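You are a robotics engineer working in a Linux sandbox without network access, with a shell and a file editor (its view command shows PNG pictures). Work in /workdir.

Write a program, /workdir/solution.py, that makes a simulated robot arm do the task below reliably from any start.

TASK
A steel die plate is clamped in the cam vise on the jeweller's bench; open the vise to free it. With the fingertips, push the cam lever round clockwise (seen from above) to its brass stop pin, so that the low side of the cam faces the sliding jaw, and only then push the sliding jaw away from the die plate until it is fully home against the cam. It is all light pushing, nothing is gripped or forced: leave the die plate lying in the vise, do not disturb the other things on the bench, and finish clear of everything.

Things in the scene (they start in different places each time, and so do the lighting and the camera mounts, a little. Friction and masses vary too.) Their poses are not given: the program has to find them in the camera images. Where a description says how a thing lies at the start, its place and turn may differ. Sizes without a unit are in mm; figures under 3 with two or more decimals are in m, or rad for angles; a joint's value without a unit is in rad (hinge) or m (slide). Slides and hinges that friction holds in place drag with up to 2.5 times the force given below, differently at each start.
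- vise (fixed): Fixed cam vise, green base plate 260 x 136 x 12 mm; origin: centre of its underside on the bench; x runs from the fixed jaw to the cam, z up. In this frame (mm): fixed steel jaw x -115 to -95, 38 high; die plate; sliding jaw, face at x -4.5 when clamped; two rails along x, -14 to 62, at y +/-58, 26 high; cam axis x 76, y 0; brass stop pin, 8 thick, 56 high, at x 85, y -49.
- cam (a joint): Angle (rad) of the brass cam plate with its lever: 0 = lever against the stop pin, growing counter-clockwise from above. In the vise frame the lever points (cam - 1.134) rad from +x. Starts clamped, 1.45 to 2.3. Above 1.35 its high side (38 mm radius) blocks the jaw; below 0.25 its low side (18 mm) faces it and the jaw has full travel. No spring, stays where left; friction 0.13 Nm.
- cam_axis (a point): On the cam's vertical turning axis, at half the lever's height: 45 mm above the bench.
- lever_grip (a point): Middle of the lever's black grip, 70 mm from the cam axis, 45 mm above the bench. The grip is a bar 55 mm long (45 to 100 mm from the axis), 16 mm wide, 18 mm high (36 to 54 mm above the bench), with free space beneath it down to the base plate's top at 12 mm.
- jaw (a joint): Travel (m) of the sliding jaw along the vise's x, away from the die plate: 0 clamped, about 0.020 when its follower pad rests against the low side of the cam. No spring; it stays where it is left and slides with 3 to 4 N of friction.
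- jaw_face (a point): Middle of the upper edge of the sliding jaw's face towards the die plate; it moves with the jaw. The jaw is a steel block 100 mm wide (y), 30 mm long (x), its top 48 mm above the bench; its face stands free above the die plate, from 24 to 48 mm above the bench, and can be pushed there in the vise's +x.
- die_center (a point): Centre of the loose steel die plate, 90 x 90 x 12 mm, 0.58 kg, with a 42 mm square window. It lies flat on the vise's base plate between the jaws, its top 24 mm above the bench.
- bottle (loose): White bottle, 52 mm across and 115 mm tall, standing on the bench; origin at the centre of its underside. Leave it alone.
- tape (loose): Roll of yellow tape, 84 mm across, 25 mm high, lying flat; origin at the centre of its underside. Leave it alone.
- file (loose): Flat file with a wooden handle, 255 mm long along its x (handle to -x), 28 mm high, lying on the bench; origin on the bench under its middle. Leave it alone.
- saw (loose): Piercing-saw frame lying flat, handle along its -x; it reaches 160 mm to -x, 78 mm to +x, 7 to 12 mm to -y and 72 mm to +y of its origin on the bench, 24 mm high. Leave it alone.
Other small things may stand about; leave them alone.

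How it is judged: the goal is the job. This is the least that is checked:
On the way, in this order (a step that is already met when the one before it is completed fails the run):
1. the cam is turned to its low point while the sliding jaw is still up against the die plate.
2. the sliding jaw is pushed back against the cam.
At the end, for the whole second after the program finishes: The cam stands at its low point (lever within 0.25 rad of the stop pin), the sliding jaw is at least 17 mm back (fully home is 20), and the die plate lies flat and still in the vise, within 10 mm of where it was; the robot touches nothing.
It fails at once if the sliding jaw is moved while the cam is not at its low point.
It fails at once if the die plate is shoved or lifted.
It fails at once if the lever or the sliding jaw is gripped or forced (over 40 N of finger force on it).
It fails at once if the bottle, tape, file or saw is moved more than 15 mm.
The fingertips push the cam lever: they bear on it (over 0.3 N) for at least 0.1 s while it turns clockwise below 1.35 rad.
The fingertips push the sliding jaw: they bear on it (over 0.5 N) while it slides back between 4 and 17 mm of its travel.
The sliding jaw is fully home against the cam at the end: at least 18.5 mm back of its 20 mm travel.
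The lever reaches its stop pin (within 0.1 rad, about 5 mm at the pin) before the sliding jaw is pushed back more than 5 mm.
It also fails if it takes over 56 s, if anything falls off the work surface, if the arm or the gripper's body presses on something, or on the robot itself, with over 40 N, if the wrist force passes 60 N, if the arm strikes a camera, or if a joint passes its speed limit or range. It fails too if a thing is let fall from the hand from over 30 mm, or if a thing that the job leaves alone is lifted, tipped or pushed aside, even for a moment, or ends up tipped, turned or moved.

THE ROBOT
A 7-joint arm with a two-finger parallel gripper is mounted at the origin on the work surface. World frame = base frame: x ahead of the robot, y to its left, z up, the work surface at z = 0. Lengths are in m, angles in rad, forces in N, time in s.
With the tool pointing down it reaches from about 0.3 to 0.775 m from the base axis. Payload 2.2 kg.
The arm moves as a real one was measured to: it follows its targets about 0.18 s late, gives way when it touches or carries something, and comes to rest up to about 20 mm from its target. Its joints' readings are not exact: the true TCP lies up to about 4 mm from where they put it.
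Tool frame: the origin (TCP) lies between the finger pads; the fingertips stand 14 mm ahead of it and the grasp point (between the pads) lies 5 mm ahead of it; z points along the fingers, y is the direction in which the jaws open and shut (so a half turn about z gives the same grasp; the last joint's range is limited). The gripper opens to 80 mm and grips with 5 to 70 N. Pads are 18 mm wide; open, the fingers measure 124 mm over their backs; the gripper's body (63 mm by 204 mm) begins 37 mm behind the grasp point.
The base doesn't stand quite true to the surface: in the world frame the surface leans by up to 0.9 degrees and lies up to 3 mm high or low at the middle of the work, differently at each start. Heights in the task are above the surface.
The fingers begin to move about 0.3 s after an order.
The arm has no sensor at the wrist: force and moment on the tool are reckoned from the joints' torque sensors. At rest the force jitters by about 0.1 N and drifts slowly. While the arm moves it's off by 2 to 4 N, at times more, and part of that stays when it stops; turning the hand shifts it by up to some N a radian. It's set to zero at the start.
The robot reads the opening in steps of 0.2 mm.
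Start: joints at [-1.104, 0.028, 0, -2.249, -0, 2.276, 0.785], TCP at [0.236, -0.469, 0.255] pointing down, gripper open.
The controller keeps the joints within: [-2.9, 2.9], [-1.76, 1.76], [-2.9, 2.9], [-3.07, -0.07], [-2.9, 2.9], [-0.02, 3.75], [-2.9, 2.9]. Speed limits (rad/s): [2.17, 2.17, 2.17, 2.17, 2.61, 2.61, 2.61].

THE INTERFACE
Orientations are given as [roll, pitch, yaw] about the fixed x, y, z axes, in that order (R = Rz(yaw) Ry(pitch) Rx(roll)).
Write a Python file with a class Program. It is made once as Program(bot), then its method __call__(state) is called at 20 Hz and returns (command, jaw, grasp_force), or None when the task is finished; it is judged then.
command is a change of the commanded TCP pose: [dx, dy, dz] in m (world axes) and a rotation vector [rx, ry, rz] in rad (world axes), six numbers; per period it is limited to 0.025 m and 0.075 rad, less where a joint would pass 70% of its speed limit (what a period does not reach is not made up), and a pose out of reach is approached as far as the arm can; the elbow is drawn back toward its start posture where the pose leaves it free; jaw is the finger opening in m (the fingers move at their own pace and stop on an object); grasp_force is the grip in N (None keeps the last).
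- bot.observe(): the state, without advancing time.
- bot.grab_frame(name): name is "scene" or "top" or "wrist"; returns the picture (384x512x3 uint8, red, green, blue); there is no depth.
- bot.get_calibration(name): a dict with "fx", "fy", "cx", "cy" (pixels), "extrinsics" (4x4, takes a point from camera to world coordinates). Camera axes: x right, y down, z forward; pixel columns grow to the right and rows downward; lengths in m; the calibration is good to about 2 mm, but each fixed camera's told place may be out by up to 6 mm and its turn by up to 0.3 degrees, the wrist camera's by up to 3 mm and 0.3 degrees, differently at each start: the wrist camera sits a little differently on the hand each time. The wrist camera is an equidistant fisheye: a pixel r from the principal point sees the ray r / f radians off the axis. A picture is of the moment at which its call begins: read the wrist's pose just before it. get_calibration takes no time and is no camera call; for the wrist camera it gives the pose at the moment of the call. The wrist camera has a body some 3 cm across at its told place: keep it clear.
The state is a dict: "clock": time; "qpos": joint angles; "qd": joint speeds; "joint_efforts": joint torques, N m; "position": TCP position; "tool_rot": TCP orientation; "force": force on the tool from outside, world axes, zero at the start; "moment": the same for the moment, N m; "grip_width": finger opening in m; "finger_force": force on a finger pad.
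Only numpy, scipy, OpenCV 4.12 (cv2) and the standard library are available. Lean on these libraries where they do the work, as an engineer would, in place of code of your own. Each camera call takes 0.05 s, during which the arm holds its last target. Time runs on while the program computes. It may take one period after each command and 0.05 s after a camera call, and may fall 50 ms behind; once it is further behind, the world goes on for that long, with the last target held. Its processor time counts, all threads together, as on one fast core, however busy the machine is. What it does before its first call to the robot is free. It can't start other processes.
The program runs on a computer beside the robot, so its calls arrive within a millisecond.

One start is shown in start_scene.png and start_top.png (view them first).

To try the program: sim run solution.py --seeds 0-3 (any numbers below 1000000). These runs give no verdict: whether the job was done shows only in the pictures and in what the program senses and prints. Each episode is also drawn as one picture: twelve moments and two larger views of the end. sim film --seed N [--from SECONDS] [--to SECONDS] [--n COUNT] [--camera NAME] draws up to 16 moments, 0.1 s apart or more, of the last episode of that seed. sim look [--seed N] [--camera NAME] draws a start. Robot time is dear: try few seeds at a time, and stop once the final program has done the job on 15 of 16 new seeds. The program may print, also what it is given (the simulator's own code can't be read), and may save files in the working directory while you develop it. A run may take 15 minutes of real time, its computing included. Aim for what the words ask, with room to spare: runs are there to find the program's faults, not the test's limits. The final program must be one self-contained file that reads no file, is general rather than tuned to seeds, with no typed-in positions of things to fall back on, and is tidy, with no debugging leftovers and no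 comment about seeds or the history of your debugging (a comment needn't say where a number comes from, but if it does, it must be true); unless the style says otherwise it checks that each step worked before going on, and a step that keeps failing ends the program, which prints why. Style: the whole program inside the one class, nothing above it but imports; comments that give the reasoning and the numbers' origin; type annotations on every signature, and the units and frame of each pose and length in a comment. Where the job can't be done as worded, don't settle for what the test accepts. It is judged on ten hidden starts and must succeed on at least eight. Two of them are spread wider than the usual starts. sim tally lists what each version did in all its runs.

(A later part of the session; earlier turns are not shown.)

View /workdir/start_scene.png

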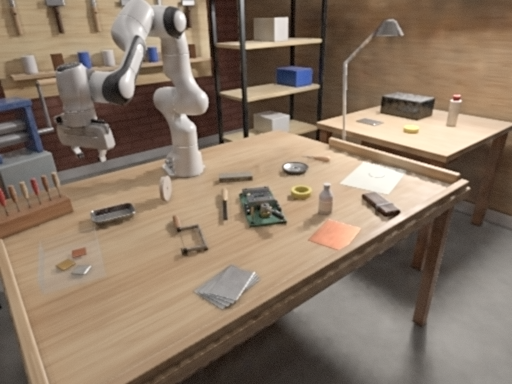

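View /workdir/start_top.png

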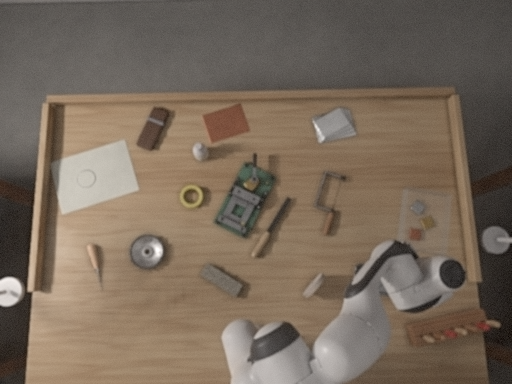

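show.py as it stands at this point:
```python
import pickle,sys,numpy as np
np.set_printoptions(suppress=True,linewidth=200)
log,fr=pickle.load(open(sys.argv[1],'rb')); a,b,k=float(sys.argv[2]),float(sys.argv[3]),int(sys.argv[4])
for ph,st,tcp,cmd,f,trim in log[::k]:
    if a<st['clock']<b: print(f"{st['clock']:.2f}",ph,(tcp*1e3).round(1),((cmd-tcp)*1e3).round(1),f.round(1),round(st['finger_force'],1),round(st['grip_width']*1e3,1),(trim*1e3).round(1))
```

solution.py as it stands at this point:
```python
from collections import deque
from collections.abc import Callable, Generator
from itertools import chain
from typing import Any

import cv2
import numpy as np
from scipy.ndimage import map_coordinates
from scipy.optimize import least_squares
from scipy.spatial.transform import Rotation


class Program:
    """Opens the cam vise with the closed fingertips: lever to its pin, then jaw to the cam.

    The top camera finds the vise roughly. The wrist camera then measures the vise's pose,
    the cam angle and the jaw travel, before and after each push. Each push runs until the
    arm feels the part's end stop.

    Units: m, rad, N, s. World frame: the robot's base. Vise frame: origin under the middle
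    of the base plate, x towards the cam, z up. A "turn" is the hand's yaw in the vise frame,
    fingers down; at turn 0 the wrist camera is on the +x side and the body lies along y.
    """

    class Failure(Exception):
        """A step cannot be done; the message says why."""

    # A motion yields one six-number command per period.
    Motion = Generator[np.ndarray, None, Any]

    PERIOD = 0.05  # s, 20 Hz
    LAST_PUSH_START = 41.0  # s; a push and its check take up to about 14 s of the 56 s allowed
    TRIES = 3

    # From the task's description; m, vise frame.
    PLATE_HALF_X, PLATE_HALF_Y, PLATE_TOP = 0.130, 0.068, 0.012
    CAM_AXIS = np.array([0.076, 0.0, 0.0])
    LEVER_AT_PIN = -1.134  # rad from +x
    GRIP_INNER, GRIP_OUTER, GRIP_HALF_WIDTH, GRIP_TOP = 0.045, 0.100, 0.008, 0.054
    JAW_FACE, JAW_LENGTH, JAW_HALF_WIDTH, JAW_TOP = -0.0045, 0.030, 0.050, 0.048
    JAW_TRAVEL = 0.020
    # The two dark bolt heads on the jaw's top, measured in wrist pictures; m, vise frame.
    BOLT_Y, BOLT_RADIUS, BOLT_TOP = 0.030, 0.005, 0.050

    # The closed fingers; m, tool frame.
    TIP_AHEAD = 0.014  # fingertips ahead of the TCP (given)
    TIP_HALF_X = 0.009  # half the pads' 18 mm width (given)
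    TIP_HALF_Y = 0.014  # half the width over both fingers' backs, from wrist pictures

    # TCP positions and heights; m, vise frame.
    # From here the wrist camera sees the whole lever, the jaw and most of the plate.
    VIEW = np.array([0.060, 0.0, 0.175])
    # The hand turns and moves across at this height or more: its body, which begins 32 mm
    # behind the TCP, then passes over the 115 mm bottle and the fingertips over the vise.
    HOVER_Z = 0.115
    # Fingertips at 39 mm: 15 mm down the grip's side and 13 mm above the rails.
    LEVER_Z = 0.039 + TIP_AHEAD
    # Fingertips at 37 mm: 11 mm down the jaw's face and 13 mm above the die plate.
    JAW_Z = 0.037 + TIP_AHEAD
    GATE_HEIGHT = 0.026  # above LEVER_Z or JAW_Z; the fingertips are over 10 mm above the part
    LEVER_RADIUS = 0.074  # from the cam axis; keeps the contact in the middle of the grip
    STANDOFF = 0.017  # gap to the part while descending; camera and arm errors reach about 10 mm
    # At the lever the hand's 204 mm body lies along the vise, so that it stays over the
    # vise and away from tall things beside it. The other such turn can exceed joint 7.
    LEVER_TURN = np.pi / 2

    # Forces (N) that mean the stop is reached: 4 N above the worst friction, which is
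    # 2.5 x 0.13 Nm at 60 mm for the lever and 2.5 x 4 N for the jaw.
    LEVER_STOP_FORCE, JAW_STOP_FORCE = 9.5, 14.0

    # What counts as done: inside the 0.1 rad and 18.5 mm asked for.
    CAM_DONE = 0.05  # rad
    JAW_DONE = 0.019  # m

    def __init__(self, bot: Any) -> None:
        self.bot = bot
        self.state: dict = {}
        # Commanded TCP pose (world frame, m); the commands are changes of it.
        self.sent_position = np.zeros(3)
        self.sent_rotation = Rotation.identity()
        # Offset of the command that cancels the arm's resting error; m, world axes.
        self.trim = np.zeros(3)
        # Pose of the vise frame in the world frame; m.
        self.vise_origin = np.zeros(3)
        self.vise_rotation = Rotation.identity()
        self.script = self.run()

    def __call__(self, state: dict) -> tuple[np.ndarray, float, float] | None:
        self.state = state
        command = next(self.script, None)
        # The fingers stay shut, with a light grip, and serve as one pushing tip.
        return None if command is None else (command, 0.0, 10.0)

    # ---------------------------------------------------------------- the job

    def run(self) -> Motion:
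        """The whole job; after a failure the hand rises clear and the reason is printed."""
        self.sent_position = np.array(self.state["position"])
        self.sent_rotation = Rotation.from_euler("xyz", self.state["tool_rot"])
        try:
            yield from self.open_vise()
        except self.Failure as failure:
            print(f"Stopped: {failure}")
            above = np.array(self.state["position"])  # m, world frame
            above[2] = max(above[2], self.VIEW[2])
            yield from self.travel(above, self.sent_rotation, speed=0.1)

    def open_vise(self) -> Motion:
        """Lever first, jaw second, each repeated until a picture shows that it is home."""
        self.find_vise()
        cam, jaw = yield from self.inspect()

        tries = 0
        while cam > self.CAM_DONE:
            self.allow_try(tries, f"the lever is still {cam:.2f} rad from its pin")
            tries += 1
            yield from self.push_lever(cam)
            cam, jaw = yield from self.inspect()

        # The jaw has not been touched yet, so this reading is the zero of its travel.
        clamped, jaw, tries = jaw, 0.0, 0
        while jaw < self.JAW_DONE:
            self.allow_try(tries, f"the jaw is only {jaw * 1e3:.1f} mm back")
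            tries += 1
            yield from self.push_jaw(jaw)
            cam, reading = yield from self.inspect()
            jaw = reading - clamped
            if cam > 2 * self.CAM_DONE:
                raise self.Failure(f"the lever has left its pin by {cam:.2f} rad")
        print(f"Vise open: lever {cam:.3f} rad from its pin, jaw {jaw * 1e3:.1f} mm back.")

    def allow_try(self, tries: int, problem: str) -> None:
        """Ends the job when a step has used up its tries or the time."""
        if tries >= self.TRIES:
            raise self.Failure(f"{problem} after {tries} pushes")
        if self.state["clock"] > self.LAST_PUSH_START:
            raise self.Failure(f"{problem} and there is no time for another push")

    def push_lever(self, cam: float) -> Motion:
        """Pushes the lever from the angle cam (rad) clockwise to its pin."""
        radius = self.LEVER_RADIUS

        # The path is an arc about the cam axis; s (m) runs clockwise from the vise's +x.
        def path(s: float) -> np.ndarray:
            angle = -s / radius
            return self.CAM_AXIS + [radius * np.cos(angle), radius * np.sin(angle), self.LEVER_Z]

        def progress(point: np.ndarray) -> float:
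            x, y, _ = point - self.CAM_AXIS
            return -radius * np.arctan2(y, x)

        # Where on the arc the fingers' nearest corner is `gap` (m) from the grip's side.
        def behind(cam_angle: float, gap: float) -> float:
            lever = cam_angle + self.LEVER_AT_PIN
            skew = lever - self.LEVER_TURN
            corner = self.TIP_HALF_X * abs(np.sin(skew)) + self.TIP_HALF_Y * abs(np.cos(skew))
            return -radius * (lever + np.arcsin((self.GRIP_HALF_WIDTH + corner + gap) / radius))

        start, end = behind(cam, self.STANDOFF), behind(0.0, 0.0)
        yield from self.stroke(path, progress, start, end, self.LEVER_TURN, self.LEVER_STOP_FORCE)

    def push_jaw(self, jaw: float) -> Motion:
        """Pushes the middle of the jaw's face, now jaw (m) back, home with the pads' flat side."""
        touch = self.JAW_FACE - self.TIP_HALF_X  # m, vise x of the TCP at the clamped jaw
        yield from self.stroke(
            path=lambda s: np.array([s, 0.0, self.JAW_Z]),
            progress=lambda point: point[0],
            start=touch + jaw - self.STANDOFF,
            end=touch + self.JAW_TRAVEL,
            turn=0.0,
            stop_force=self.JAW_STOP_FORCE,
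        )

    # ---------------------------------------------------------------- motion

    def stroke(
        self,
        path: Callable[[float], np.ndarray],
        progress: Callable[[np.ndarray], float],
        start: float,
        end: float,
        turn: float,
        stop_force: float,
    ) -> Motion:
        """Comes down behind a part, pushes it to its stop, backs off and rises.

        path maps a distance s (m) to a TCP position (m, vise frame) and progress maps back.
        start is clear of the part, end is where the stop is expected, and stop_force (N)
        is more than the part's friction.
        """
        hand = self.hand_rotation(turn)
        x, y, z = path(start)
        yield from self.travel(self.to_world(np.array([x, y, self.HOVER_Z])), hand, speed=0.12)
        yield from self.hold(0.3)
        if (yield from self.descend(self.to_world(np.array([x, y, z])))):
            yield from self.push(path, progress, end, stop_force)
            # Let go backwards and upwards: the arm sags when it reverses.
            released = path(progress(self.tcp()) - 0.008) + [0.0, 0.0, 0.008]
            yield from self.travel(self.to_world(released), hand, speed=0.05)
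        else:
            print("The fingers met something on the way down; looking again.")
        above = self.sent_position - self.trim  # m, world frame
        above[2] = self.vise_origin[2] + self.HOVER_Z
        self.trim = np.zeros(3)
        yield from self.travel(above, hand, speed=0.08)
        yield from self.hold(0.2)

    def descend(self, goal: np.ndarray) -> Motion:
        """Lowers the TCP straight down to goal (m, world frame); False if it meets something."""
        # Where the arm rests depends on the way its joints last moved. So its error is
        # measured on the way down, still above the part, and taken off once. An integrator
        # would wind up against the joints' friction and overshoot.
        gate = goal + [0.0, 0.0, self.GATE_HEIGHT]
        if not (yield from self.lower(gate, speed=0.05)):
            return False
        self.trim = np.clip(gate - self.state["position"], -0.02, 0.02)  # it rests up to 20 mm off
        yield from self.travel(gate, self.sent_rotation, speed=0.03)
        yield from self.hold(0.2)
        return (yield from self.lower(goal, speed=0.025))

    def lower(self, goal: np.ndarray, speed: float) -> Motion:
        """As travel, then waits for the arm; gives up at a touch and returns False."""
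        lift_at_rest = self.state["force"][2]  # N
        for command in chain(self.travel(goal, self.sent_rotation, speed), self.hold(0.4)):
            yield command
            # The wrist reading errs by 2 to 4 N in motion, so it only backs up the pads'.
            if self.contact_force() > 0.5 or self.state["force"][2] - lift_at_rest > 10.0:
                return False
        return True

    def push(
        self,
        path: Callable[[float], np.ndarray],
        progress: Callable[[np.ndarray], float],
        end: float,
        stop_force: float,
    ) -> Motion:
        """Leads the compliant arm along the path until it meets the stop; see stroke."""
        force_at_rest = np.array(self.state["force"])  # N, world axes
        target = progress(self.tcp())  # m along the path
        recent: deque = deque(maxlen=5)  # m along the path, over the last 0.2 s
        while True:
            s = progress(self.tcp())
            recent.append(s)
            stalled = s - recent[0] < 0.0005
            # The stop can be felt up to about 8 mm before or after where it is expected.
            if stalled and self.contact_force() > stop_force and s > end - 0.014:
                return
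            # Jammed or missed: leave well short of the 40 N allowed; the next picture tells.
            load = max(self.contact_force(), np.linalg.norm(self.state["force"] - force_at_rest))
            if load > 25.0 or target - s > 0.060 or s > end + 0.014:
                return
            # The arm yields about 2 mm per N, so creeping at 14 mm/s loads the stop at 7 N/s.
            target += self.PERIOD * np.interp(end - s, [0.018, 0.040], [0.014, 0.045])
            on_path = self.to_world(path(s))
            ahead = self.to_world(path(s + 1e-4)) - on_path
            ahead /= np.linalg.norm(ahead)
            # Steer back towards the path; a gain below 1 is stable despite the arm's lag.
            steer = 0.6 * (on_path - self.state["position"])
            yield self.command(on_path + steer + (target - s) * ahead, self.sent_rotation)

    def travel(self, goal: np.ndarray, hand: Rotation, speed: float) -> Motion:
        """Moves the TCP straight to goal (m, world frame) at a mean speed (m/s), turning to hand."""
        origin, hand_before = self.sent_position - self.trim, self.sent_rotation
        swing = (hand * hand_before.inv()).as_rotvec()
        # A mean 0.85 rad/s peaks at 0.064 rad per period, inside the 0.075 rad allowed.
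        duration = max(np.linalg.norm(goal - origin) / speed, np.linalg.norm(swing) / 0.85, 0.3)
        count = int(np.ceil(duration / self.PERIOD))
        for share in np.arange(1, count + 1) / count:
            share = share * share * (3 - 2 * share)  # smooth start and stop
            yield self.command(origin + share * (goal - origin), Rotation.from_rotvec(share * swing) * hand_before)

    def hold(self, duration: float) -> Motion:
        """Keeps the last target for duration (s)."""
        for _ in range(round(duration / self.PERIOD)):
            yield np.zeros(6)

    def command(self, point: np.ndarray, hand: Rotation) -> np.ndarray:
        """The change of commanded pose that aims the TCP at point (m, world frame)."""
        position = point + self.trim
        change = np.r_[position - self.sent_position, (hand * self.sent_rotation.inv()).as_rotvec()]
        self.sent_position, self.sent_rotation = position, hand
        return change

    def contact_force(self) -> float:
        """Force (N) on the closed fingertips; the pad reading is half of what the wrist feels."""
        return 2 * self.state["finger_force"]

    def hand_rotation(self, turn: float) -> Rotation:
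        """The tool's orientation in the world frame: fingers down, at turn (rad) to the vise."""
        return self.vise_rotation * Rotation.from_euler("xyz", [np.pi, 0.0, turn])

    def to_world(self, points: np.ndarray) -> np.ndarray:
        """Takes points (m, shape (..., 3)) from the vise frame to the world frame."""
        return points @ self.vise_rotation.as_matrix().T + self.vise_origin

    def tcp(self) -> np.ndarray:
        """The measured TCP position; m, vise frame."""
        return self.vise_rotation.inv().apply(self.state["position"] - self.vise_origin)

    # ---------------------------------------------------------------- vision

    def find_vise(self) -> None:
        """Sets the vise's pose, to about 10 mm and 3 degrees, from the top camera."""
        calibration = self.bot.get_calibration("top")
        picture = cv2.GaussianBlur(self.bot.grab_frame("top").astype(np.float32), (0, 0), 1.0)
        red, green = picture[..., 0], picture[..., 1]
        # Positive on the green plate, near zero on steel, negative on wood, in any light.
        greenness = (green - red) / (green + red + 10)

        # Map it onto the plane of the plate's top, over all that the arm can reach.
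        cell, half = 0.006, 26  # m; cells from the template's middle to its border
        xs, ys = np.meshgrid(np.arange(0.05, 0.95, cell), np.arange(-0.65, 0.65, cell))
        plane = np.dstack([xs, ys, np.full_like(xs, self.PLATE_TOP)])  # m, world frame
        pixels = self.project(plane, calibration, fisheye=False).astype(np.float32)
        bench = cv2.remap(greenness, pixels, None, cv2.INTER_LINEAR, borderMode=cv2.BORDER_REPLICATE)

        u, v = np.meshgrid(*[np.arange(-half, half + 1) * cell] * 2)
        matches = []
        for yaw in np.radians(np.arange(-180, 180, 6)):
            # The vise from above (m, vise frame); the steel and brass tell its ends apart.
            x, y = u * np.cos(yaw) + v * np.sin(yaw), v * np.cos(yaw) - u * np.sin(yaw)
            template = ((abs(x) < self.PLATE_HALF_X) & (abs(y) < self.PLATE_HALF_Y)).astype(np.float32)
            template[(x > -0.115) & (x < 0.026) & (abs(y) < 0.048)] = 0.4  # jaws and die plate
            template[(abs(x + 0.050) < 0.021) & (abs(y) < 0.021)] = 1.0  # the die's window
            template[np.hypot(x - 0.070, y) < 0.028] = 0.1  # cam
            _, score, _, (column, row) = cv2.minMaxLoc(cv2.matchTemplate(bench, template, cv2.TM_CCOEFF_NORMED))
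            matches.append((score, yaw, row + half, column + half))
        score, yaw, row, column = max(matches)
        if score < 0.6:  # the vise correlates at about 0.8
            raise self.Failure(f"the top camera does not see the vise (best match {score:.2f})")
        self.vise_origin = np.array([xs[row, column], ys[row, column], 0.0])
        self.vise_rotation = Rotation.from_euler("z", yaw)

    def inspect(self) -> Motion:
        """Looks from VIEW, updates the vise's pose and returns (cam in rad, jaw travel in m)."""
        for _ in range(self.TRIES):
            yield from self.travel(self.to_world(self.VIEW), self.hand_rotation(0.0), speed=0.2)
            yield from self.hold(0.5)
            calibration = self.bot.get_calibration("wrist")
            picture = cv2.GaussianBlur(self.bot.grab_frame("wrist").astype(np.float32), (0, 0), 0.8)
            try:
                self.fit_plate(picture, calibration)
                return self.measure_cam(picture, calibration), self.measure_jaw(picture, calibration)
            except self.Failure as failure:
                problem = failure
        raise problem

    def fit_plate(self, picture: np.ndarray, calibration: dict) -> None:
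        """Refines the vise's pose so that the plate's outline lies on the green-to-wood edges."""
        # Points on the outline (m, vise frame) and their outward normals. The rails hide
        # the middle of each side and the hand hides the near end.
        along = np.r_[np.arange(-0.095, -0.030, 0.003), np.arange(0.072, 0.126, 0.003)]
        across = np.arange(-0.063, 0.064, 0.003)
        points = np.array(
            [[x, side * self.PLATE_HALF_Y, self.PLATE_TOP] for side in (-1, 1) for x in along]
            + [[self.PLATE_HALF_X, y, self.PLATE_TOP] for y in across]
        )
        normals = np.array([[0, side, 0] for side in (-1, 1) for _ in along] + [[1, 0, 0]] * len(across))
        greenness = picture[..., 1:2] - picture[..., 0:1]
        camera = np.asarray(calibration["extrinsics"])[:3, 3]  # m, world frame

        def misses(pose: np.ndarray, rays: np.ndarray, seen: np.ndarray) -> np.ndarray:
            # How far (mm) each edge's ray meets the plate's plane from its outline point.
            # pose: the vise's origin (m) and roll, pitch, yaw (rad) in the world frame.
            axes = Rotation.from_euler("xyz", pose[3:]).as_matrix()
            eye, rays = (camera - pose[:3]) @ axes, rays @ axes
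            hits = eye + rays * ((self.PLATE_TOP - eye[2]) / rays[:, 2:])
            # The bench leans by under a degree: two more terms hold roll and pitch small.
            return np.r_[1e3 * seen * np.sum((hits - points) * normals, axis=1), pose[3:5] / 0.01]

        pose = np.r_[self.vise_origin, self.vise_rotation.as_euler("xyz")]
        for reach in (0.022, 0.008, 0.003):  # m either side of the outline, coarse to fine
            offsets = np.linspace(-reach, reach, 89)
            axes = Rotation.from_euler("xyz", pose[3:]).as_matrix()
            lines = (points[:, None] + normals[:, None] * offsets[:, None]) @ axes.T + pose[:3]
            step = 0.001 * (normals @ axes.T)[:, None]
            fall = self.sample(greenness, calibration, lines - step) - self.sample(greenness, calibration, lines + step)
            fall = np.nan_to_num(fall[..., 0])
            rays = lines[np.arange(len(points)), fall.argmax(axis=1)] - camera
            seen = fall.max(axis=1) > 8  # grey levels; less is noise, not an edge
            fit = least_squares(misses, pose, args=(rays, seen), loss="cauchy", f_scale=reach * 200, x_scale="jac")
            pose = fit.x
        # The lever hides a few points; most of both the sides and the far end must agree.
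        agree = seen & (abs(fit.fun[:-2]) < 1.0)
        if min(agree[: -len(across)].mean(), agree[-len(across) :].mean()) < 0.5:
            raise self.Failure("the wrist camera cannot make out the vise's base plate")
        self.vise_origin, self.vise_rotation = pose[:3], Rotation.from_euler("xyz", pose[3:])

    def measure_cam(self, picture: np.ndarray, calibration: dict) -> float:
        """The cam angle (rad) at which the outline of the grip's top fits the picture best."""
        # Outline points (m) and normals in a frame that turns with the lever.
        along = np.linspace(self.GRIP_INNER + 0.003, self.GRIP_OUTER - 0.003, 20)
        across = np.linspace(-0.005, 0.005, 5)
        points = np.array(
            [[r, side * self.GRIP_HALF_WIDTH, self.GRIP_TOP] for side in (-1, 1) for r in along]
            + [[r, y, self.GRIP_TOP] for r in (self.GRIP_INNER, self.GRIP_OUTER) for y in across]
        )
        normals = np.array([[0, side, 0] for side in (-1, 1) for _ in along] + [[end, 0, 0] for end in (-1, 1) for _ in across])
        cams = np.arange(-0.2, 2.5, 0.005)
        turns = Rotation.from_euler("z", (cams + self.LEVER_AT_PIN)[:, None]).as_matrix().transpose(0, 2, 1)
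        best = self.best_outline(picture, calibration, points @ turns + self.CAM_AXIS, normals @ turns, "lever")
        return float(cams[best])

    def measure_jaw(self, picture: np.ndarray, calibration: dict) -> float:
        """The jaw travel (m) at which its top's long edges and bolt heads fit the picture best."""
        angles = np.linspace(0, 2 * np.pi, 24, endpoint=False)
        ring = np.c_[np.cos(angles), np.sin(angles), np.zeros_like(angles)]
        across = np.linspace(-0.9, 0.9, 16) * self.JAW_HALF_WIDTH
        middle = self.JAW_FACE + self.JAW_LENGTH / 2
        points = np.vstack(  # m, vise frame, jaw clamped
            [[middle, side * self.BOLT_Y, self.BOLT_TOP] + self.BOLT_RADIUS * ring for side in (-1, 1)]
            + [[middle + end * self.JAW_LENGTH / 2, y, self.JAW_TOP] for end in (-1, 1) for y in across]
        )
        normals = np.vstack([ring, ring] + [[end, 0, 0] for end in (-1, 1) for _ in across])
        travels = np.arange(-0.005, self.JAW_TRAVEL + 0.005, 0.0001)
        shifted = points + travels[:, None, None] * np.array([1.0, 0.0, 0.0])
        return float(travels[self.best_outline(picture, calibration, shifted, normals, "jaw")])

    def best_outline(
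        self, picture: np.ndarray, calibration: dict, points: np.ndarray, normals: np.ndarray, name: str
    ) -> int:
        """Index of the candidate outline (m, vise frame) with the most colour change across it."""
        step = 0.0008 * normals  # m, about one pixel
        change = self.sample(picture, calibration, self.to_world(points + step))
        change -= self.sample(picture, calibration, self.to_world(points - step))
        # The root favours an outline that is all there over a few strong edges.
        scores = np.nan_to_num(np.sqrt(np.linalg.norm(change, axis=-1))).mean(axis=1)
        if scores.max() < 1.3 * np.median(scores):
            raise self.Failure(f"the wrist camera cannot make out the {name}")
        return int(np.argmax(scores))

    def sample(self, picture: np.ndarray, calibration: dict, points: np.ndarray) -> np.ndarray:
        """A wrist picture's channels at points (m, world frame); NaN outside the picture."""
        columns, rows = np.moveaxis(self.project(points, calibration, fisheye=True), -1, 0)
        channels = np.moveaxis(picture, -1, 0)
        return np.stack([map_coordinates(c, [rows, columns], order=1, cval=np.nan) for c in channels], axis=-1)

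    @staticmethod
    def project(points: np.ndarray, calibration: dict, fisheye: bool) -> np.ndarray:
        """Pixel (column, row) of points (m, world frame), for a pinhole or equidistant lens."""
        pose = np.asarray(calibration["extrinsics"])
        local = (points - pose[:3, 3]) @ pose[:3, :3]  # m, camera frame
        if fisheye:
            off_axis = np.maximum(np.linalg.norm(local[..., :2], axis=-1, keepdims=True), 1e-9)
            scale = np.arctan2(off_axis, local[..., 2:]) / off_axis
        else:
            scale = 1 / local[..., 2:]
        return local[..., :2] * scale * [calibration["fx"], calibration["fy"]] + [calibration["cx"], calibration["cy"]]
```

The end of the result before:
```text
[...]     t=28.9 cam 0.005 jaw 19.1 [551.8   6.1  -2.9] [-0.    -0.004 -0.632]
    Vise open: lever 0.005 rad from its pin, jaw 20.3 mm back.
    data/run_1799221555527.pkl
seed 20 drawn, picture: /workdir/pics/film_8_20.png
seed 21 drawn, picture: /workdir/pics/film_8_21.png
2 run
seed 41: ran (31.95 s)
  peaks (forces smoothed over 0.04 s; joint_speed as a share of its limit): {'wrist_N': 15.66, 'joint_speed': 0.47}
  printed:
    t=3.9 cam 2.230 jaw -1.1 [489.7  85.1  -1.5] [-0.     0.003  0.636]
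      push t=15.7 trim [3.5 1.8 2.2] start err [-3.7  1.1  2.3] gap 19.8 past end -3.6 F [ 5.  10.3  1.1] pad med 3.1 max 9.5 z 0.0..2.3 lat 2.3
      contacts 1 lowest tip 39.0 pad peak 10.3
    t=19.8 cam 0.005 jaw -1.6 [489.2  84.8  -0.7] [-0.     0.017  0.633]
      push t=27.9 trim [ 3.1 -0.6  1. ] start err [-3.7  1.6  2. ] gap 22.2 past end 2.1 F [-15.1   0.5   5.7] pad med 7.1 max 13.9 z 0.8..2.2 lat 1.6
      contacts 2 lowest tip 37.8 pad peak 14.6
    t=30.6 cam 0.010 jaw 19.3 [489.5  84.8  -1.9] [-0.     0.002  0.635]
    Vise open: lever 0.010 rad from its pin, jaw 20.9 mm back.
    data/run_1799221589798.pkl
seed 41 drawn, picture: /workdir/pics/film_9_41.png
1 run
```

```bash
cd /workdir; python3 show.py data/run_1799221556868.pkl 24 29 2; echo; python3 show.py data/run_1799221555527.pkl 26 27.8 2;echo; python3 show.py data/run_1799221556868.pkl 13.5 17 2; sim film --seed 41 --from 7 --to 29 --n 16 --camera wrist
```

```text
24.05 push [-23.6   0.1  53.1] [15.   3.2 -3.2] [-5.2 -3.4  0. ] 0.0 0.5 [4.2 2.7 0.3]
24.15 push [-19.3   0.   52.9] [13.3  3.2 -2.8] [-5.1 -4.6  0.1] 0.0 0.5 [4.2 2.7 0.3]
24.25 push [-15.5   0.1  52.5] [11.5  3.1 -2.2] [-4.1 -4.2 -0. ] 0.0 0.5 [4.2 2.7 0.3]
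24.35 push [-13.8   0.2  52. ] [11.6  2.9 -1.4] [-7.2 -5.2  3.2] 1.6 0.5 [4.2 2.7 0.3]
24.45 push [-13.7   0.2  52. ] [13.2  2.9 -1.4] [-8.4 -5.   3.9] 2.1 0.5 [4.2 2.7 0.3]
24.55 push [-13.7   0.2  52.1] [14.9  2.9 -1.4] [-9.6 -5.1  4.6] 2.6 0.5 [4.2 2.7 0.3]
24.65 push [-13.6   0.2  52.1] [16.5  2.9 -1.5] [-10.7  -5.1   5.6] 3.2 0.5 [4.2 2.7 0.3]
24.75 push [-13.6   0.2  52.1] [18.2  3.  -1.5] [-11.6  -5.5   6.2] 3.6 0.5 [4.2 2.7 0.3]
24.85 push [-13.4   0.2  52.2] [19.7  3.  -1.6] [-11.7  -5.    4.5] 3.6 0.5 [4.2 2.7 0.3]
24.95 push [-13.2   0.2  52.2] [21.2  3.  -1.7] [-11.9  -4.9   3.6] 3.6 0.5 [4.2 2.7 0.3]
25.05 push [-12.6   0.2  52.3] [22.2  3.  -1.8] [-12.3  -5.2   3.3] 3.6 0.5 [4.2 2.7 0.3]
25.15 push [-11.5   0.2  52.3] [22.5  2.9 -1.8] [-12.1  -4.7   3.3] 3.7 0.5 [4.2 2.7 0.3]
25.25 push [-10.    0.2  52.3] [22.4  2.9 -1.8] [-11.9  -4.1   3.8] 3.7 0.5 [4.2 2.7 0.3]
25.35 push [-8.5  0.3 52.3] [22.3  2.8 -1.8] [-11.8  -4.5   3.5] 3.7 0.5 [4.2 2.7 0.3]
25.45 push [-7.   0.3 52.3] [22.2  2.8 -1.8] [-11.7  -4.6   3.2] 3.7 0.5 [4.2 2.7 0.3]
25.55 push [-5.6  0.3 52.3] [22.2  2.7 -1.8] [-11.8  -4.7   3.4] 3.7 0.5 [4.2 2.7 0.3]
25.65 push [-4.2  0.4 52.3] [22.2  2.7 -1.8] [-12.   -4.8   3.2] 3.7 0.5 [4.2 2.7 0.3]
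25.75 push [-2.8  0.4 52.3] [22.2  2.6 -1.9] [-11.7  -4.5   3.1] 3.7 0.5 [4.2 2.7 0.3]
25.85 push [-1.4  0.4 52.3] [22.2  2.5 -1.9] [-11.6  -5.1   3.1] 3.7 0.5 [4.2 2.7 0.3]
25.95 push [-0.   0.5 52.3] [22.2  2.5 -1.9] [-11.6  -5.2   3.9] 3.7 0.5 [4.2 2.7 0.3]
26.05 push [ 1.4  0.5 52.3] [22.2  2.4 -1.9] [-11.6  -5.5   3.6] 3.7 0.5 [4.2 2.7 0.3]
26.15 push [ 2.8  0.5 52.4] [22.2  2.4 -1.9] [-12.   -5.7   4. ] 3.7 0.5 [4.2 2.7 0.3]
26.25 push [ 4.2  0.6 52.4] [22.2  2.3 -1.9] [-12.2  -6.    4. ] 3.7 0.5 [4.2 2.7 0.3]
26.35 push [ 5.6  0.6 52.4] [22.2  2.3 -1.9] [-11.6  -5.4   4.2] 3.7 0.5 [4.2 2.7 0.3]
26.45 push [ 6.8  0.6 52.3] [22.4  2.2 -1.9] [-14.7  -5.3   8.8] 5.4 0.5 [4.2 2.7 0.3]
26.55 push [ 6.8  0.6 52.4] [23.8  2.3 -2. ] [-14.1  -5.5   6.4] 5.0 0.5 [4.2 2.7 0.3]
26.65 push [ 6.8  0.6 52.4] [25.1  2.3 -2. ] [-14.2  -5.5   6.1] 5.0 0.5 [4.2 2.7 0.3]
26.75 push [ 6.9  0.6 52.5] [26.5  2.3 -2.1] [-14.7  -5.5   6.3] 5.3 0.5 [4.2 2.7 0.3]
26.85 push [ 6.9  0.6 52.5] [27.8  2.3 -2.1] [-15.3  -5.7   6.6] 5.7 0.5 [4.2 2.7 0.3]
26.95 push [ 7.   0.5 52.5] [29.2  2.4 -2.2] [-16.1  -5.7   7.1] 6.0 0.5 [4.2 2.7 0.3]
27.05 push [ 7.   0.5 52.6] [30.5  2.4 -2.2] [-17.   -5.8   7.3] 6.4 0.5 [4.2 2.7 0.3]
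27.15 push [ 7.1  0.5 52.6] [31.9  2.4 -2.3] [-17.7  -5.9   7.5] 6.8 0.5 [4.2 2.7 0.3]
27.25 after [ 7.2  0.5 52.6] [32.1  2.5 -2.2] [-18.5  -5.8   8. ] 7.2 0.5 [4.2 2.7 0.3]
27.35 after [ 7.2  0.5 52.6] [29.1  2.5 -1.5] [-19.   -5.9   8.3] 7.4 0.5 [4.2 2.7 0.3]
27.45 after [ 7.2  0.5 52.7] [24.   2.6 -0.3] [-18.4  -5.9   7.9] 7.1 0.5 [4.2 2.7 0.3]
27.55 after [ 7.2  0.5 52.7] [17.6  2.6  1.3] [-18.1  -6.4   7.8] 7.0 0.5 [4.2 2.7 0.3]
27.65 after [ 7.1  0.5 52.6] [10.8  2.6  3. ] [-16.3  -6.4   7.7] 6.1 0.5 [4.2 2.7 0.3]
27.75 after [ 7.   0.5 52.5] [4.5 2.7 4.6] [-13.4  -6.    7.5] 4.7 0.5 [4.2 2.7 0.3]
27.85 after [ 6.8  0.5 52.5] [-0.5  2.8  5.9] [-10.2  -5.3   5.5] 3.0 0.5 [4.2 2.7 0.3]
27.95 after [ 6.7  0.5 52.5] [-3.3  2.8  6.6] [-7.3 -5.   3.5] 1.6 0.5 [4.2 2.7 0.3]
28.05 after [ 6.5  0.6 52.4] [-3.6  2.6  7.7] [-4.9 -4.3  1.3] 0.3 0.5 [0. 0. 0.]
28.15 after [ 6.3  1.  52.3] [-3.8  1.8 13.5] [-3.7 -3.9  1.1] 0.0 0.5 [0. 0. 0.]
28.25 after [ 6.3  1.6 52.7] [-4.4  0.7 22.8] [-3.1 -3.6  0.8] 0.0 0.5 [0. 0. 0.]
28.35 after [ 6.6  2.  54.8] [-5.4 -0.3 32.3] [-2.7 -4.   0.2] 0.2 0.5 [0. 0. 0.]
28.45 after [ 6.7  2.2 60.1] [-6.3 -1.2 38.7] [-3.1 -2.6  0.2] 0.1 0.5 [0. 0. 0.]
28.55 after [ 7.4  2.6 69.8] [-7.6 -2.2 38.7] [-3.  -1.4 -0.4] 0.0 0.5 [0. 0. 0.]
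28.65 after [ 8.2  3.1 82.5] [-8.7 -3.  31.7] [-3.4 -1.6 -1.2] 0.0 0.5 [0. 0. 0.]
28.75 after [ 8.2  3.2 95.2] [-8.8 -3.2 19.8] [-4.2 -2.2  0.7] 0.0 0.5 [0. 0. 0.]
28.85 after [  7.4   3.1 105. ] [-8.  -3.1 10. ] [-3.8 -1.3  0.5] 0.0 0.5 [0. 0. 0.]
28.95 go [  6.1   2.7 109.8] [-4.7 -2.7  7.2] [-3.6 -1.4  1. ] 0.0 0.5 [0. 0. 0.]

26.05 push [ 6.  -1.  52.6] [31.   4.2 -0.8] [-15.1  -1.9   3.8] 6.5 0.5 [3.5 0.6 1.8]
26.15 push [ 6.  -1.1 52.7] [32.3  4.3 -0.9] [-15.9  -2.    4.1] 6.9 0.5 [3.5 0.6 1.8]
26.25 after [ 6.1 -1.1 52.7] [30.7  4.3 -0.5] [-16.5  -2.1   4.3] 7.3 0.5 [3.5 0.6 1.8]
26.35 after [ 6.1 -1.1 52.7] [26.4  4.2  0.5] [-16.4  -2.3   4.2] 7.2 0.5 [3.5 0.6 1.8]
26.45 after [ 6.1 -1.1 52.7] [20.3  4.1  1.9] [-15.6  -2.9   4.1] 6.8 0.5 [3.5 0.6 1.8]
26.55 after [ 6.  -1.  52.7] [13.4  3.9  3.6] [-14.9  -3.6   4. ] 6.5 0.5 [3.5 0.6 1.8]
26.65 after [ 5.9 -1.  52.7] [6.6 3.8 5.3] [-12.7  -3.4   4.3] 5.3 0.5 [3.5 0.6 1.8]
26.75 after [ 5.8 -1.  52.6] [0.6 3.7 6.8] [-9.2 -2.7  3.1] 3.7 0.5 [3.5 0.6 1.8]
26.85 after [ 5.6 -1.  52.6] [-3.5  3.6  7.8] [-6.1 -1.6  1.3] 2.2 0.5 [3.5 0.6 1.8]
26.95 after [ 5.4 -0.9 52.5] [-4.9  3.5  8.3] [-3.4 -0.5 -0.7] 0.7 0.5 [3.5 0.6 1.8]
27.05 after [ 5.2  0.2 52.4] [-4.8  2.2 11.4] [-2.1  0.4 -1. ] 0.0 0.5 [0. 0. 0.]
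27.15 after [ 4.9  1.8 52.7] [-4.9  0.3 18.9] [-1.8 -0.2 -0.7] 0.0 0.5 [0. 0. 0.]
27.25 after [ 4.9  2.8 54.4] [-5.3 -1.3 27.8] [-1.1  0.  -1.4] 0.0 0.5 [0. 0. 0.]
27.35 after [ 5.5  3.6 58.9] [-6.4 -2.6 34.8] [-1.7  0.3 -2.7] 0.3 0.5 [0. 0. 0.]
27.45 after [ 5.7  4.1 66.3] [-7.1 -3.6 37.9] [-0.2 -0.5 -2.2] 0.0 0.5 [0. 0. 0.]
27.55 after [ 6.3  4.6 77.4] [-8.  -4.5 34.6] [-0.9 -0.1 -2.9] 0.0 0.5 [0. 0. 0.]
27.65 after [ 6.4  4.9 90.1] [-8.3 -4.9 24.9] [-0.7 -1.6 -3. ] 0.0 0.5 [0. 0. 0.]
27.75 after [  6.1   4.8 101.4] [-7.9 -4.8 13.6] [-0.7  0.3 -1.7] 0.0 0.5 [0. 0. 0.]

13.60 push [135.3 -46.   50. ] [ -8.5 -13.1   5.7] [-0.9 -5.   1. ] 1.4 0.5 [6.8 2.7 1. ]
13.70 push [134.4 -47.1  50.1] [ -8.8 -12.8   5.6] [-0.2 -5.   1.3] 1.4 0.5 [6.8 2.7 1. ]
13.80 push [133.4 -48.1  50.1] [ -9.  -12.6   5.6] [ 0.2 -5.3  0.9] 1.4 0.5 [6.8 2.7 1. ]
13.90 push [132.3 -49.   50.1] [ -9.  -12.6   5.5] [-0.1 -5.3  1. ] 1.4 0.5 [6.8 2.7 1. ]
14.00 push [131.4 -49.6  50.2] [ -9.1 -13.    5.4] [ 1.3 -4.3 -0. ] 2.3 0.5 [6.8 2.7 1. ]
14.10 push [131.4 -49.6  50.2] [-10.1 -14.    5.4] [ 1.2 -4.1  0. ] 2.2 0.5 [6.8 2.7 1. ]
14.20 push [131.4 -49.6  50.3] [-11.  -15.1   5.3] [ 2.1 -3.9 -0.6] 2.5 0.5 [6.8 2.7 1. ]
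14.30 push [131.3 -49.6  50.3] [-11.9 -16.1   5.2] [ 2.4 -3.2 -0.6] 2.7 0.5 [6.8 2.7 1. ]
14.40 push [131.3 -49.6  50.4] [-12.8 -17.1   5.1] [ 3.  -2.5 -0.7] 3.0 0.5 [6.8 2.7 1. ]
14.50 push [131.3 -49.6  50.4] [-13.7 -18.1   5.1] [ 3.5 -2.  -0.8] 3.3 0.5 [6.8 2.7 1. ]
14.60 push [131.2 -49.6  50.5] [-14.6 -19.2   5. ] [ 3.9 -1.6 -1.2] 3.6 0.5 [6.8 2.7 1. ]
14.70 push [131.2 -49.7  50.5] [-15.5 -20.2   5. ] [ 4.3 -0.9 -1.3] 3.9 0.5 [6.8 2.7 1. ]
14.80 push [131.1 -49.7  50.5] [-16.4 -21.2   4.9] [ 4.8 -0.3 -1.5] 4.1 0.5 [6.8 2.7 1. ]
14.90 push [131.1 -49.7  50.6] [-17.3 -22.2   4.9] [ 5.   0.3 -1.6] 4.4 0.5 [6.8 2.7 1. ]
15.00 push [131.1 -49.7  50.6] [-18.2 -23.2   4.8] [ 5.8  0.8 -1.9] 4.7 0.5 [6.8 2.7 1. ]
15.10 after [131.  -49.8  50.6] [-17.1 -22.    5. ] [ 6.3  1.3 -2.1] 5.0 0.5 [6.8 2.7 1. ]
15.20 after [131.  -49.8  50.7] [-14.4 -19.    5.6] [ 6.4  1.3 -2. ] 5.0 0.5 [6.8 2.7 1. ]
15.30 after [131.1 -49.7  50.7] [-10.5 -14.6   6.4] [ 6.1  0.9 -2.3] 4.8 0.5 [6.8 2.7 1. ]
15.40 after [131.1 -49.6  50.8] [-5.9 -9.5  7.4] [ 6.  -0.5 -2.7] 4.4 0.5 [6.8 2.7 1. ]
15.50 after [131.2 -49.4  50.9] [-1.1 -4.2  8.3] [ 4.6 -2.5 -3. ] 3.5 0.5 [6.8 2.7 1. ]
15.60 after [131.5 -49.3  51.1] [3.3 0.9 9.2] [ 1.3 -5.4 -1.6] 1.8 0.5 [6.8 2.7 1. ]
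15.70 after [131.7 -49.2  51.4] [6.9 5.2 9.7] [-0.6 -8.2 -0.6] 0.6 0.5 [6.8 2.7 1. ]
15.80 after [132.5 -49.   52.3] [8.9 8.1 9.4] [-1.4 -9.4  0. ] 0.0 0.5 [6.8 2.7 1. ]
15.90 after [134.6 -47.5  54.2] [7.8 7.7 7.7] [ -2.1 -10.6   0.7] 0.0 0.5 [6.8 2.7 1. ]
16.00 after [137.1 -44.8  56.4] [5.  4.8 8.4] [ -0.9 -11.1   1. ] 0.0 0.5 [0. 0. 0.]
16.10 after [138.7 -42.6  57.9] [ 2.5  2.  14.3] [ -0.6 -10.5   1.3] 0.0 0.5 [0. 0. 0.]
16.20 after [139.5 -41.7  58.7] [ 0.6  0.4 23.5] [ -0.3 -10.1   0.3] 0.0 0.5 [0. 0. 0.]
16.30 after [139.8 -41.6  61.1] [-1.  -0.4 32.1] [ -0.3 -10.   -1.2] 0.0 0.5 [0. 0. 0.]
16.40 after [140.6 -41.6  67.5] [-2.9 -1.1 35.8] [ -0.2 -10.5  -1. ] 0.0 0.5 [0. 0. 0.]
16.50 after [141.9 -41.4  77.8] [-5.1 -1.8 32.9] [ -0.4 -11.    0.1] 0.0 0.5 [0. 0. 0.]
16.60 after [143.4 -41.3  89.8] [-6.9 -2.1 23.8] [ -0.7 -11.1   1. ] 0.0 0.5 [0. 0. 0.]
16.70 after [144.4 -41.3 100.4] [-7.9 -2.1 13.2] [  0.5 -10.2  -0. ] 0.0 0.5 [0. 0. 0.]
16.80 after [144.3 -41.5 106.9] [-7.8 -2.   6.6] [  0.9 -10.   -0.2] 0.0 0.5 [0. 0. 0.]
16.90 go [143.5 -41.7 108.8] [-7.7 -1.4  5.3] [  0.9 -10.6  -0.8] 0.0 0.5 [0. 0. 0.]
picture: /workdir/pics/part_1_41.png
```

View /workdir/pics/part_1_41.png

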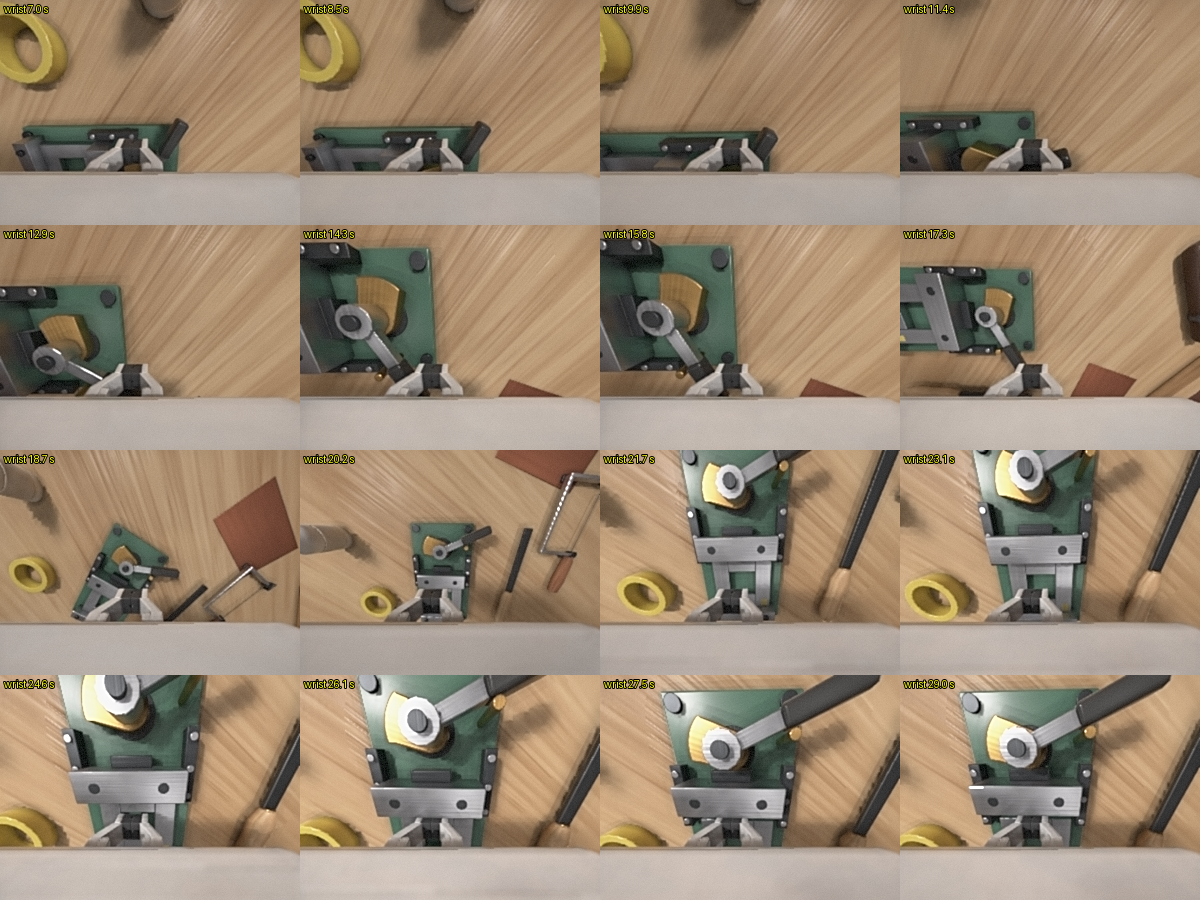

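```bash
cd /workdir; python3 - <<'E'
s=open('solution.py').read()
def rep(a,b):
    global s
    assert s.count(a)==1,a
    s=s.replace(a,b)
rep("path(progress(self.tcp()) - 0.008) + [0.0, 0.0, 0.008]","path(progress(self.tcp()) - 0.016) + [0.0, 0.0, 0.008]  # m, vise frame")
rep("            yield from self.travel(self.to_world(released), hand, speed=0.05)\n","            yield from self.travel(self.to_world(released), hand, speed=0.06)\n            yield from self.hold(0.15)\n")
rep("41.0  # s; a push and its check take up to about 14 s of the 56 s allowed","44.0  # s; a short push and its check take about 11 s of the 56 s allowed")
rep("    LEVER_RADIUS = 0.074  # from the cam axis; keeps the contact in the middle of the grip\n",
"""    # The arc's radius about the cam axis. The larger keeps the contact in the middle of the
    # grip; it shrinks where the arc would leave REACH, 20 mm inside the arm's given limit.
    LEVER_RADII = (0.062, 0.074)
    REACH = 0.755  # from the base axis
""")
rep("        radius = self.LEVER_RADIUS\n","        axis_distance = np.linalg.norm(self.to_world(self.CAM_AXIS)[:2])  # m from the base axis\n        radius = np.clip(self.REACH - axis_distance, *self.LEVER_RADII)  # m\n")
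a=s.index("        touch = self.JAW_FACE"); b=s.index("    # ---------------------------------------------------------------- motion")
s=s[:a]+'''
        # The path is the vise's centre line; s (m) is the TCP's x in the vise frame.
        def path(s: float) -> np.ndarray:
            return np.array([s, 0.0, self.JAW_Z])

        def progress(point: np.ndarray) -> float:
            return point[0]

        touch = self.JAW_FACE - self.TIP_HALF_X  # m along the path, at the clamped jaw
        start, end = touch + jaw - self.STANDOFF, touch + self.JAW_TRAVEL
        yield from self.stroke(path, progress, start, end, 0.0, self.JAW_STOP_FORCE)

'''+s[b:]
rep("top, measured in wrist pictures","top, estimated from wrist pictures")
rep('''        normals = np.array([[0, side, 0] for side in (-1, 1) for _ in along] + [[end, 0, 0] for end in (-1, 1) for _ in across])
        cams = np.arange(-0.2, 2.5, 0.005)
''','''        normals = np.array(
            [[0, side, 0] for side in (-1, 1) for _ in along] + [[end, 0, 0] for end in (-1, 1) for _ in across]
        )
        cams = np.arange(-0.2, 2.6, 0.005)  # rad; a little beyond the given 0 to 2.3
''')
rep('''        return local[..., :2] * scale * [calibration["fx"], calibration["fy"]] + [calibration["cx"], calibration["cy"]]''',
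'''        focal, centre = [calibration["fx"], calibration["fy"]], [calibration["cx"], calibration["cy"]]
        return local[..., :2] * scale * focal + centre''')
open('solution.py','w').write(s)
E
cat solution.py dbg_tail.py > dev.py
cat dev.py > fault.py; cat >> fault.py <<'E'
Dev=Program
class Program(Dev):
    n=0
    def stroke(s,path,progress,start,end,turn,sf):
        s.n+=1
        if s.n==1: end-=0.035      # lever push stops short
        if s.n==3: start+=0.024    # come down on top of the jaw
        yield from super().stroke(path,progress,start,end,turn,sf)
E
sim run fault.py --seeds 6; sim run dev.py --seeds 12; sim run dev.py --seeds 44; sim run dev.py --seeds 28
cat > marg.py <<'E'
import pickle,glob,numpy as np,cv2,sys
src=open('solution.py').read()
src=src.replace("        if score < 0.6:","        print(f'top {score:.2f}',end=' | ')\n        if score < 0.6:").replace("        if min(agree","        print(f'ag {agree[:-len(across)].mean():.2f} {agree[-len(across):].mean():.2f} fall {np.median(fall.max(axis=1)):.0f}',end=' ')\n        if min(agree").replace("        if scores.max() <","        print(f'{name[0]} {scores.max()/np.median(scores):.2f}',end=' ')\n        if scores.max() <")
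exec(src)
class B:
    def get_calibration(s,n): return s.f[2]
    def grab_frame(s,n): return s.f[1]
for fn in sorted(glob.glob('data/run*'))[-int(sys.argv[1]):]:
    log,fr=pickle.load(open(fn,'rb')); b=B(); p=Program(b); b.f=fr[0]; p.find_vise(); o=p.vise_origin.copy(); D=[]
    for f in fr[1:]:
        pic=cv2.GaussianBlur(f[1].astype(np.float32),(0,0),.8); p.fit_plate(pic,f[2]); p.measure_cam(pic,f[2]); p.measure_jaw(pic,f[2]); print('|',end=' ')
    print('coarse',np.round(1e3*(o-p.vise_origin)[:2]))
E
python3 marg.py 20
```

```text
seed 6: ran (49.05 s)
  peaks (forces smoothed over 0.04 s; joint_speed as a share of its limit): {'wrist_N': 15.2, 'joint_speed': 0.47}
  printed:
    t=3.2 cam 2.085 jaw -0.9 [ 582.2 -124.6   -1. ] [-0.   0.  -0.3]
      push t=14.3 trim [ 7.1 -0.4  2.5] start err [-0.4 -0.1  1.4] gap 16.0 past end 14.3 F [ 3.2  2.9 -1.3] pad med 2.7 max 3.3 z -1.9..1.8 lat 5.0
      contacts 1 lowest tip 37.1 pad peak 3.3
    t=18.4 cam 0.205 jaw -1.1 [ 581.4 -125.2   -0.7] [ 0.     0.004 -0.3  ]
      push t=27.0 trim [ 6.7 -1.4  2.8] start err [-0.2 -0.1  1.1] gap 14.7 past end -5.2 F [10.5  8.7 -3.6] pad med 2.3 max 9.4 z -4.1..1.2 lat 5.5
      contacts 1 lowest tip 34.9 pad peak 10.3
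    t=31.2 cam 0.015 jaw -1.2 [ 581.4 -125.2   -0.4] [ 0.     0.008 -0.301]
    The fingers met something on the way down; looking again.
      contacts 1 lowest tip 48.6 pad peak 15.9
    t=36.8 cam 0.010 jaw -1.2 [ 581.6 -125.1   -0.7] [-0.001  0.006 -0.3  ]
      push t=44.9 trim [2.7 0.1 1.9] start err [-4.7 -0.3  2.1] gap 23.1 past end 2.3 F [-12.9  -0.5   4.4] pad med 7.9 max 13.6 z 0.6..2.2 lat 0.8
      contacts 1 lowest tip 37.5 pad peak 14.7
    t=47.7 cam 0.010 jaw 19.5 [ 581.7 -125.    -0.9] [-0.     0.004 -0.3  ]
    Vise open: lever 0.010 rad from its pin, jaw 20.7 mm back.
    data/run_1799221703560.pkl
seed 6 drawn, picture: /workdir/pics/film_10_6.png
1 run
seed 12: ran (30.4 s)
  peaks (forces smoothed over 0.04 s; joint_speed as a share of its limit): {'wrist_N': 15.73, 'joint_speed': 0.5}
  printed:
    t=3.9 cam 1.510 jaw -1.1 [573.2  78.2  -1. ] [-0.    -0.021 -0.569]
      push t=13.9 trim [7.  1.4 2.7] start err [-0.2 -0.2  1.4] gap 16.1 past end -2.5 F [ 5.7 10.7 -3. ] pad med 4.6 max 9.2 z -1.3..1.5 lat 5.3
      contacts 1 lowest tip 37.7 pad peak 10.1
    t=18.1 cam 0.005 jaw -1.2 [572.9  78.4  -0.6] [-0.    -0.02  -0.569]
      push t=26.2 trim [3.7 1.2 2.2] start err [-2.7 -2.7  2.3] gap 18.0 past end -0.8 F [-14.7  -3.1   4.2] pad med 5.7 max 13.9 z 1.3..2.3 lat 2.7
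      contacts 1 lowest tip 37.8 pad peak 14.8
    t=29.1 cam 0.000 jaw 19.3 [573.1  78.3  -0.9] [-0.    -0.02  -0.569]
    Vise open: lever 0.000 rad from its pin, jaw 20.5 mm back.
    data/run_1799221735601.pkl
seed 12 drawn, picture: /workdir/pics/film_11_12.png
1 run
seed 44: ran (29.95 s)
  peaks (forces smoothed over 0.04 s; joint_speed as a share of its limit): {'wrist_N': 15.58, 'joint_speed': 0.47}
  printed:
    t=2.7 cam 1.635 jaw -1.3 [ 404.6 -141.6   -2.2] [-0.     0.004  0.385]
      push t=13.1 trim [ 7.4 -1.8  0.3] start err [-0.6 -1.   1.1] gap 18.8 past end -6.6 F [ 6.7 13.7  1.5] pad med 3.7 max 9.3 z -0.7..1.8 lat 2.2
      contacts 1 lowest tip 38.3 pad peak 10.1
    t=17.2 cam 0.010 jaw -1.8 [ 404.7 -141.2   -3.1] [-0.    -0.001  0.387]
      push t=25.8 trim [ 3.9 -2.2 -0.2] start err [-1.4  1.7  1.9] gap 22.8 past end 5.2 F [-14.8   1.8   2. ] pad med 4.7 max 13.9 z 1.1..2.0 lat 1.8
      contacts 1 lowest tip 37.1 pad peak 14.7
    t=28.6 cam 0.010 jaw 19.2 [ 404.7 -141.2   -3. ] [-0.    -0.001  0.387]
    Vise open: lever 0.010 rad from its pin, jaw 21.0 mm back.
    data/run_1799221768616.pkl
seed 44 drawn, picture: /workdir/pics/film_12_44.png
1 run
seed 28: ran (30.95 s)
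  peaks (forces smoothed over 0.04 s; joint_speed as a share of its limit): {'wrist_N': 15.61, 'joint_speed': 0.51}
  printed:
    t=4.2 cam 1.535 jaw -1.2 [421.8 184.   -3.2] [-0.001 -0.015  0.225]
      push t=14.6 trim [6.4 4.  1.7] start err [-0.3 -0.1  1.4] gap 17.1 past end -3.6 F [ 6.8  9.2 -0.9] pad med 3.7 max 9.3 z -2.2..1.7 lat 5.5
      contacts 1 lowest tip 36.8 pad peak 10.1
    t=18.8 cam 0.005 jaw -1.6 [422.  184.3  -3.8] [ 0.    -0.016  0.226]
      push t=26.8 trim [4.  3.3 0.6] start err [-2.  -0.6  2. ] gap 18.4 past end -0.1 F [-16.6  -1.6   3.6] pad med 3.9 max 13.7 z 1.1..2.2 lat 0.6
      contacts 1 lowest tip 36.7 pad peak 14.6
    t=29.6 cam 0.005 jaw 19.3 [421.9 184.4  -3.4] [-0.    -0.015  0.225]
    Vise open: lever 0.005 rad from its pin, jaw 20.9 mm back.
    data/run_1799221800264.pkl
seed 28 drawn, picture: /workdir/pics/film_13_28.png
1 run
top 0.84 | ag 0.79 0.79 fall 17 l 3.91 j 3.13 | ag 0.62 1.00 fall 16 l 3.06 j 2.27 | ag 0.64 1.00 fall 18 l 3.13 j 2.89 | coarse [3. 3.]
top 0.84 | ag 0.66 1.00 fall 16 l 3.31 j 2.89 | ag 0.62 1.00 fall 17 l 2.78 j 2.11 | ag 0.62 1.00 fall 17 l 3.11 j 3.04 | coarse [2. 9.]
top 0.84 | ag 0.74 0.79 fall 16 l 3.09 j 2.51 | ag 0.62 1.00 fall 17 l 3.06 j 2.33 | ag 0.61 1.00 fall 16 l 3.27 j 2.49 | coarse [ 8. 10.]
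top 0.84 | ag 0.74 1.00 fall 14 l 3.19 j 2.83 | ag 0.62 1.00 fall 15 l 2.96 j 2.57 | ag 0.62 1.00 fall 15 l 2.92 j 2.95 | coarse [-2. -3.]
top 0.82 | ag 0.65 1.00 fall 19 l 3.49 j 2.50 | ag 0.66 1.00 fall 17 l 3.23 j 2.21 | ag 0.62 1.00 fall 17 l 3.26 j 2.58 | coarse [-7.  3.]
top 0.84 | ag 0.65 1.00 fall 14 l 3.15 j 3.02 | ag 0.66 1.00 fall 15 l 3.18 j 3.16 | ag 0.66 1.00 fall 14 l 3.35 j 3.32 | ag 0.68 1.00 fall 14 l 3.44 j 3.12 | ag 0.66 1.00 fall 13 l 3.22 j 3.03 | coarse [2. 3.]
top 0.86 | ag 0.80 0.84 fall 16 l 3.59 j 2.99 | ag 0.62 1.00 fall 15 l 3.07 j 2.79 | ag 0.62 1.00 fall 15 l 3.13 j 2.86 | coarse [-7. 10.]
top 0.84 | ag 0.76 0.84 fall 14 l 4.05 j 2.55 | ag 0.61 1.00 fall 15 l 3.80 j 2.27 | ag 0.61 1.00 fall 15 l 3.89 j 2.57 | coarse [5. 1.]
top 0.86 | ag 0.78 0.84 fall 15 l 3.05 j 2.91 | ag 0.62 1.00 fall 16 l 2.85 j 2.43 | ag 0.62 1.00 fall 16 l 2.96 j 2.98 | coarse [-6.  6.]
```

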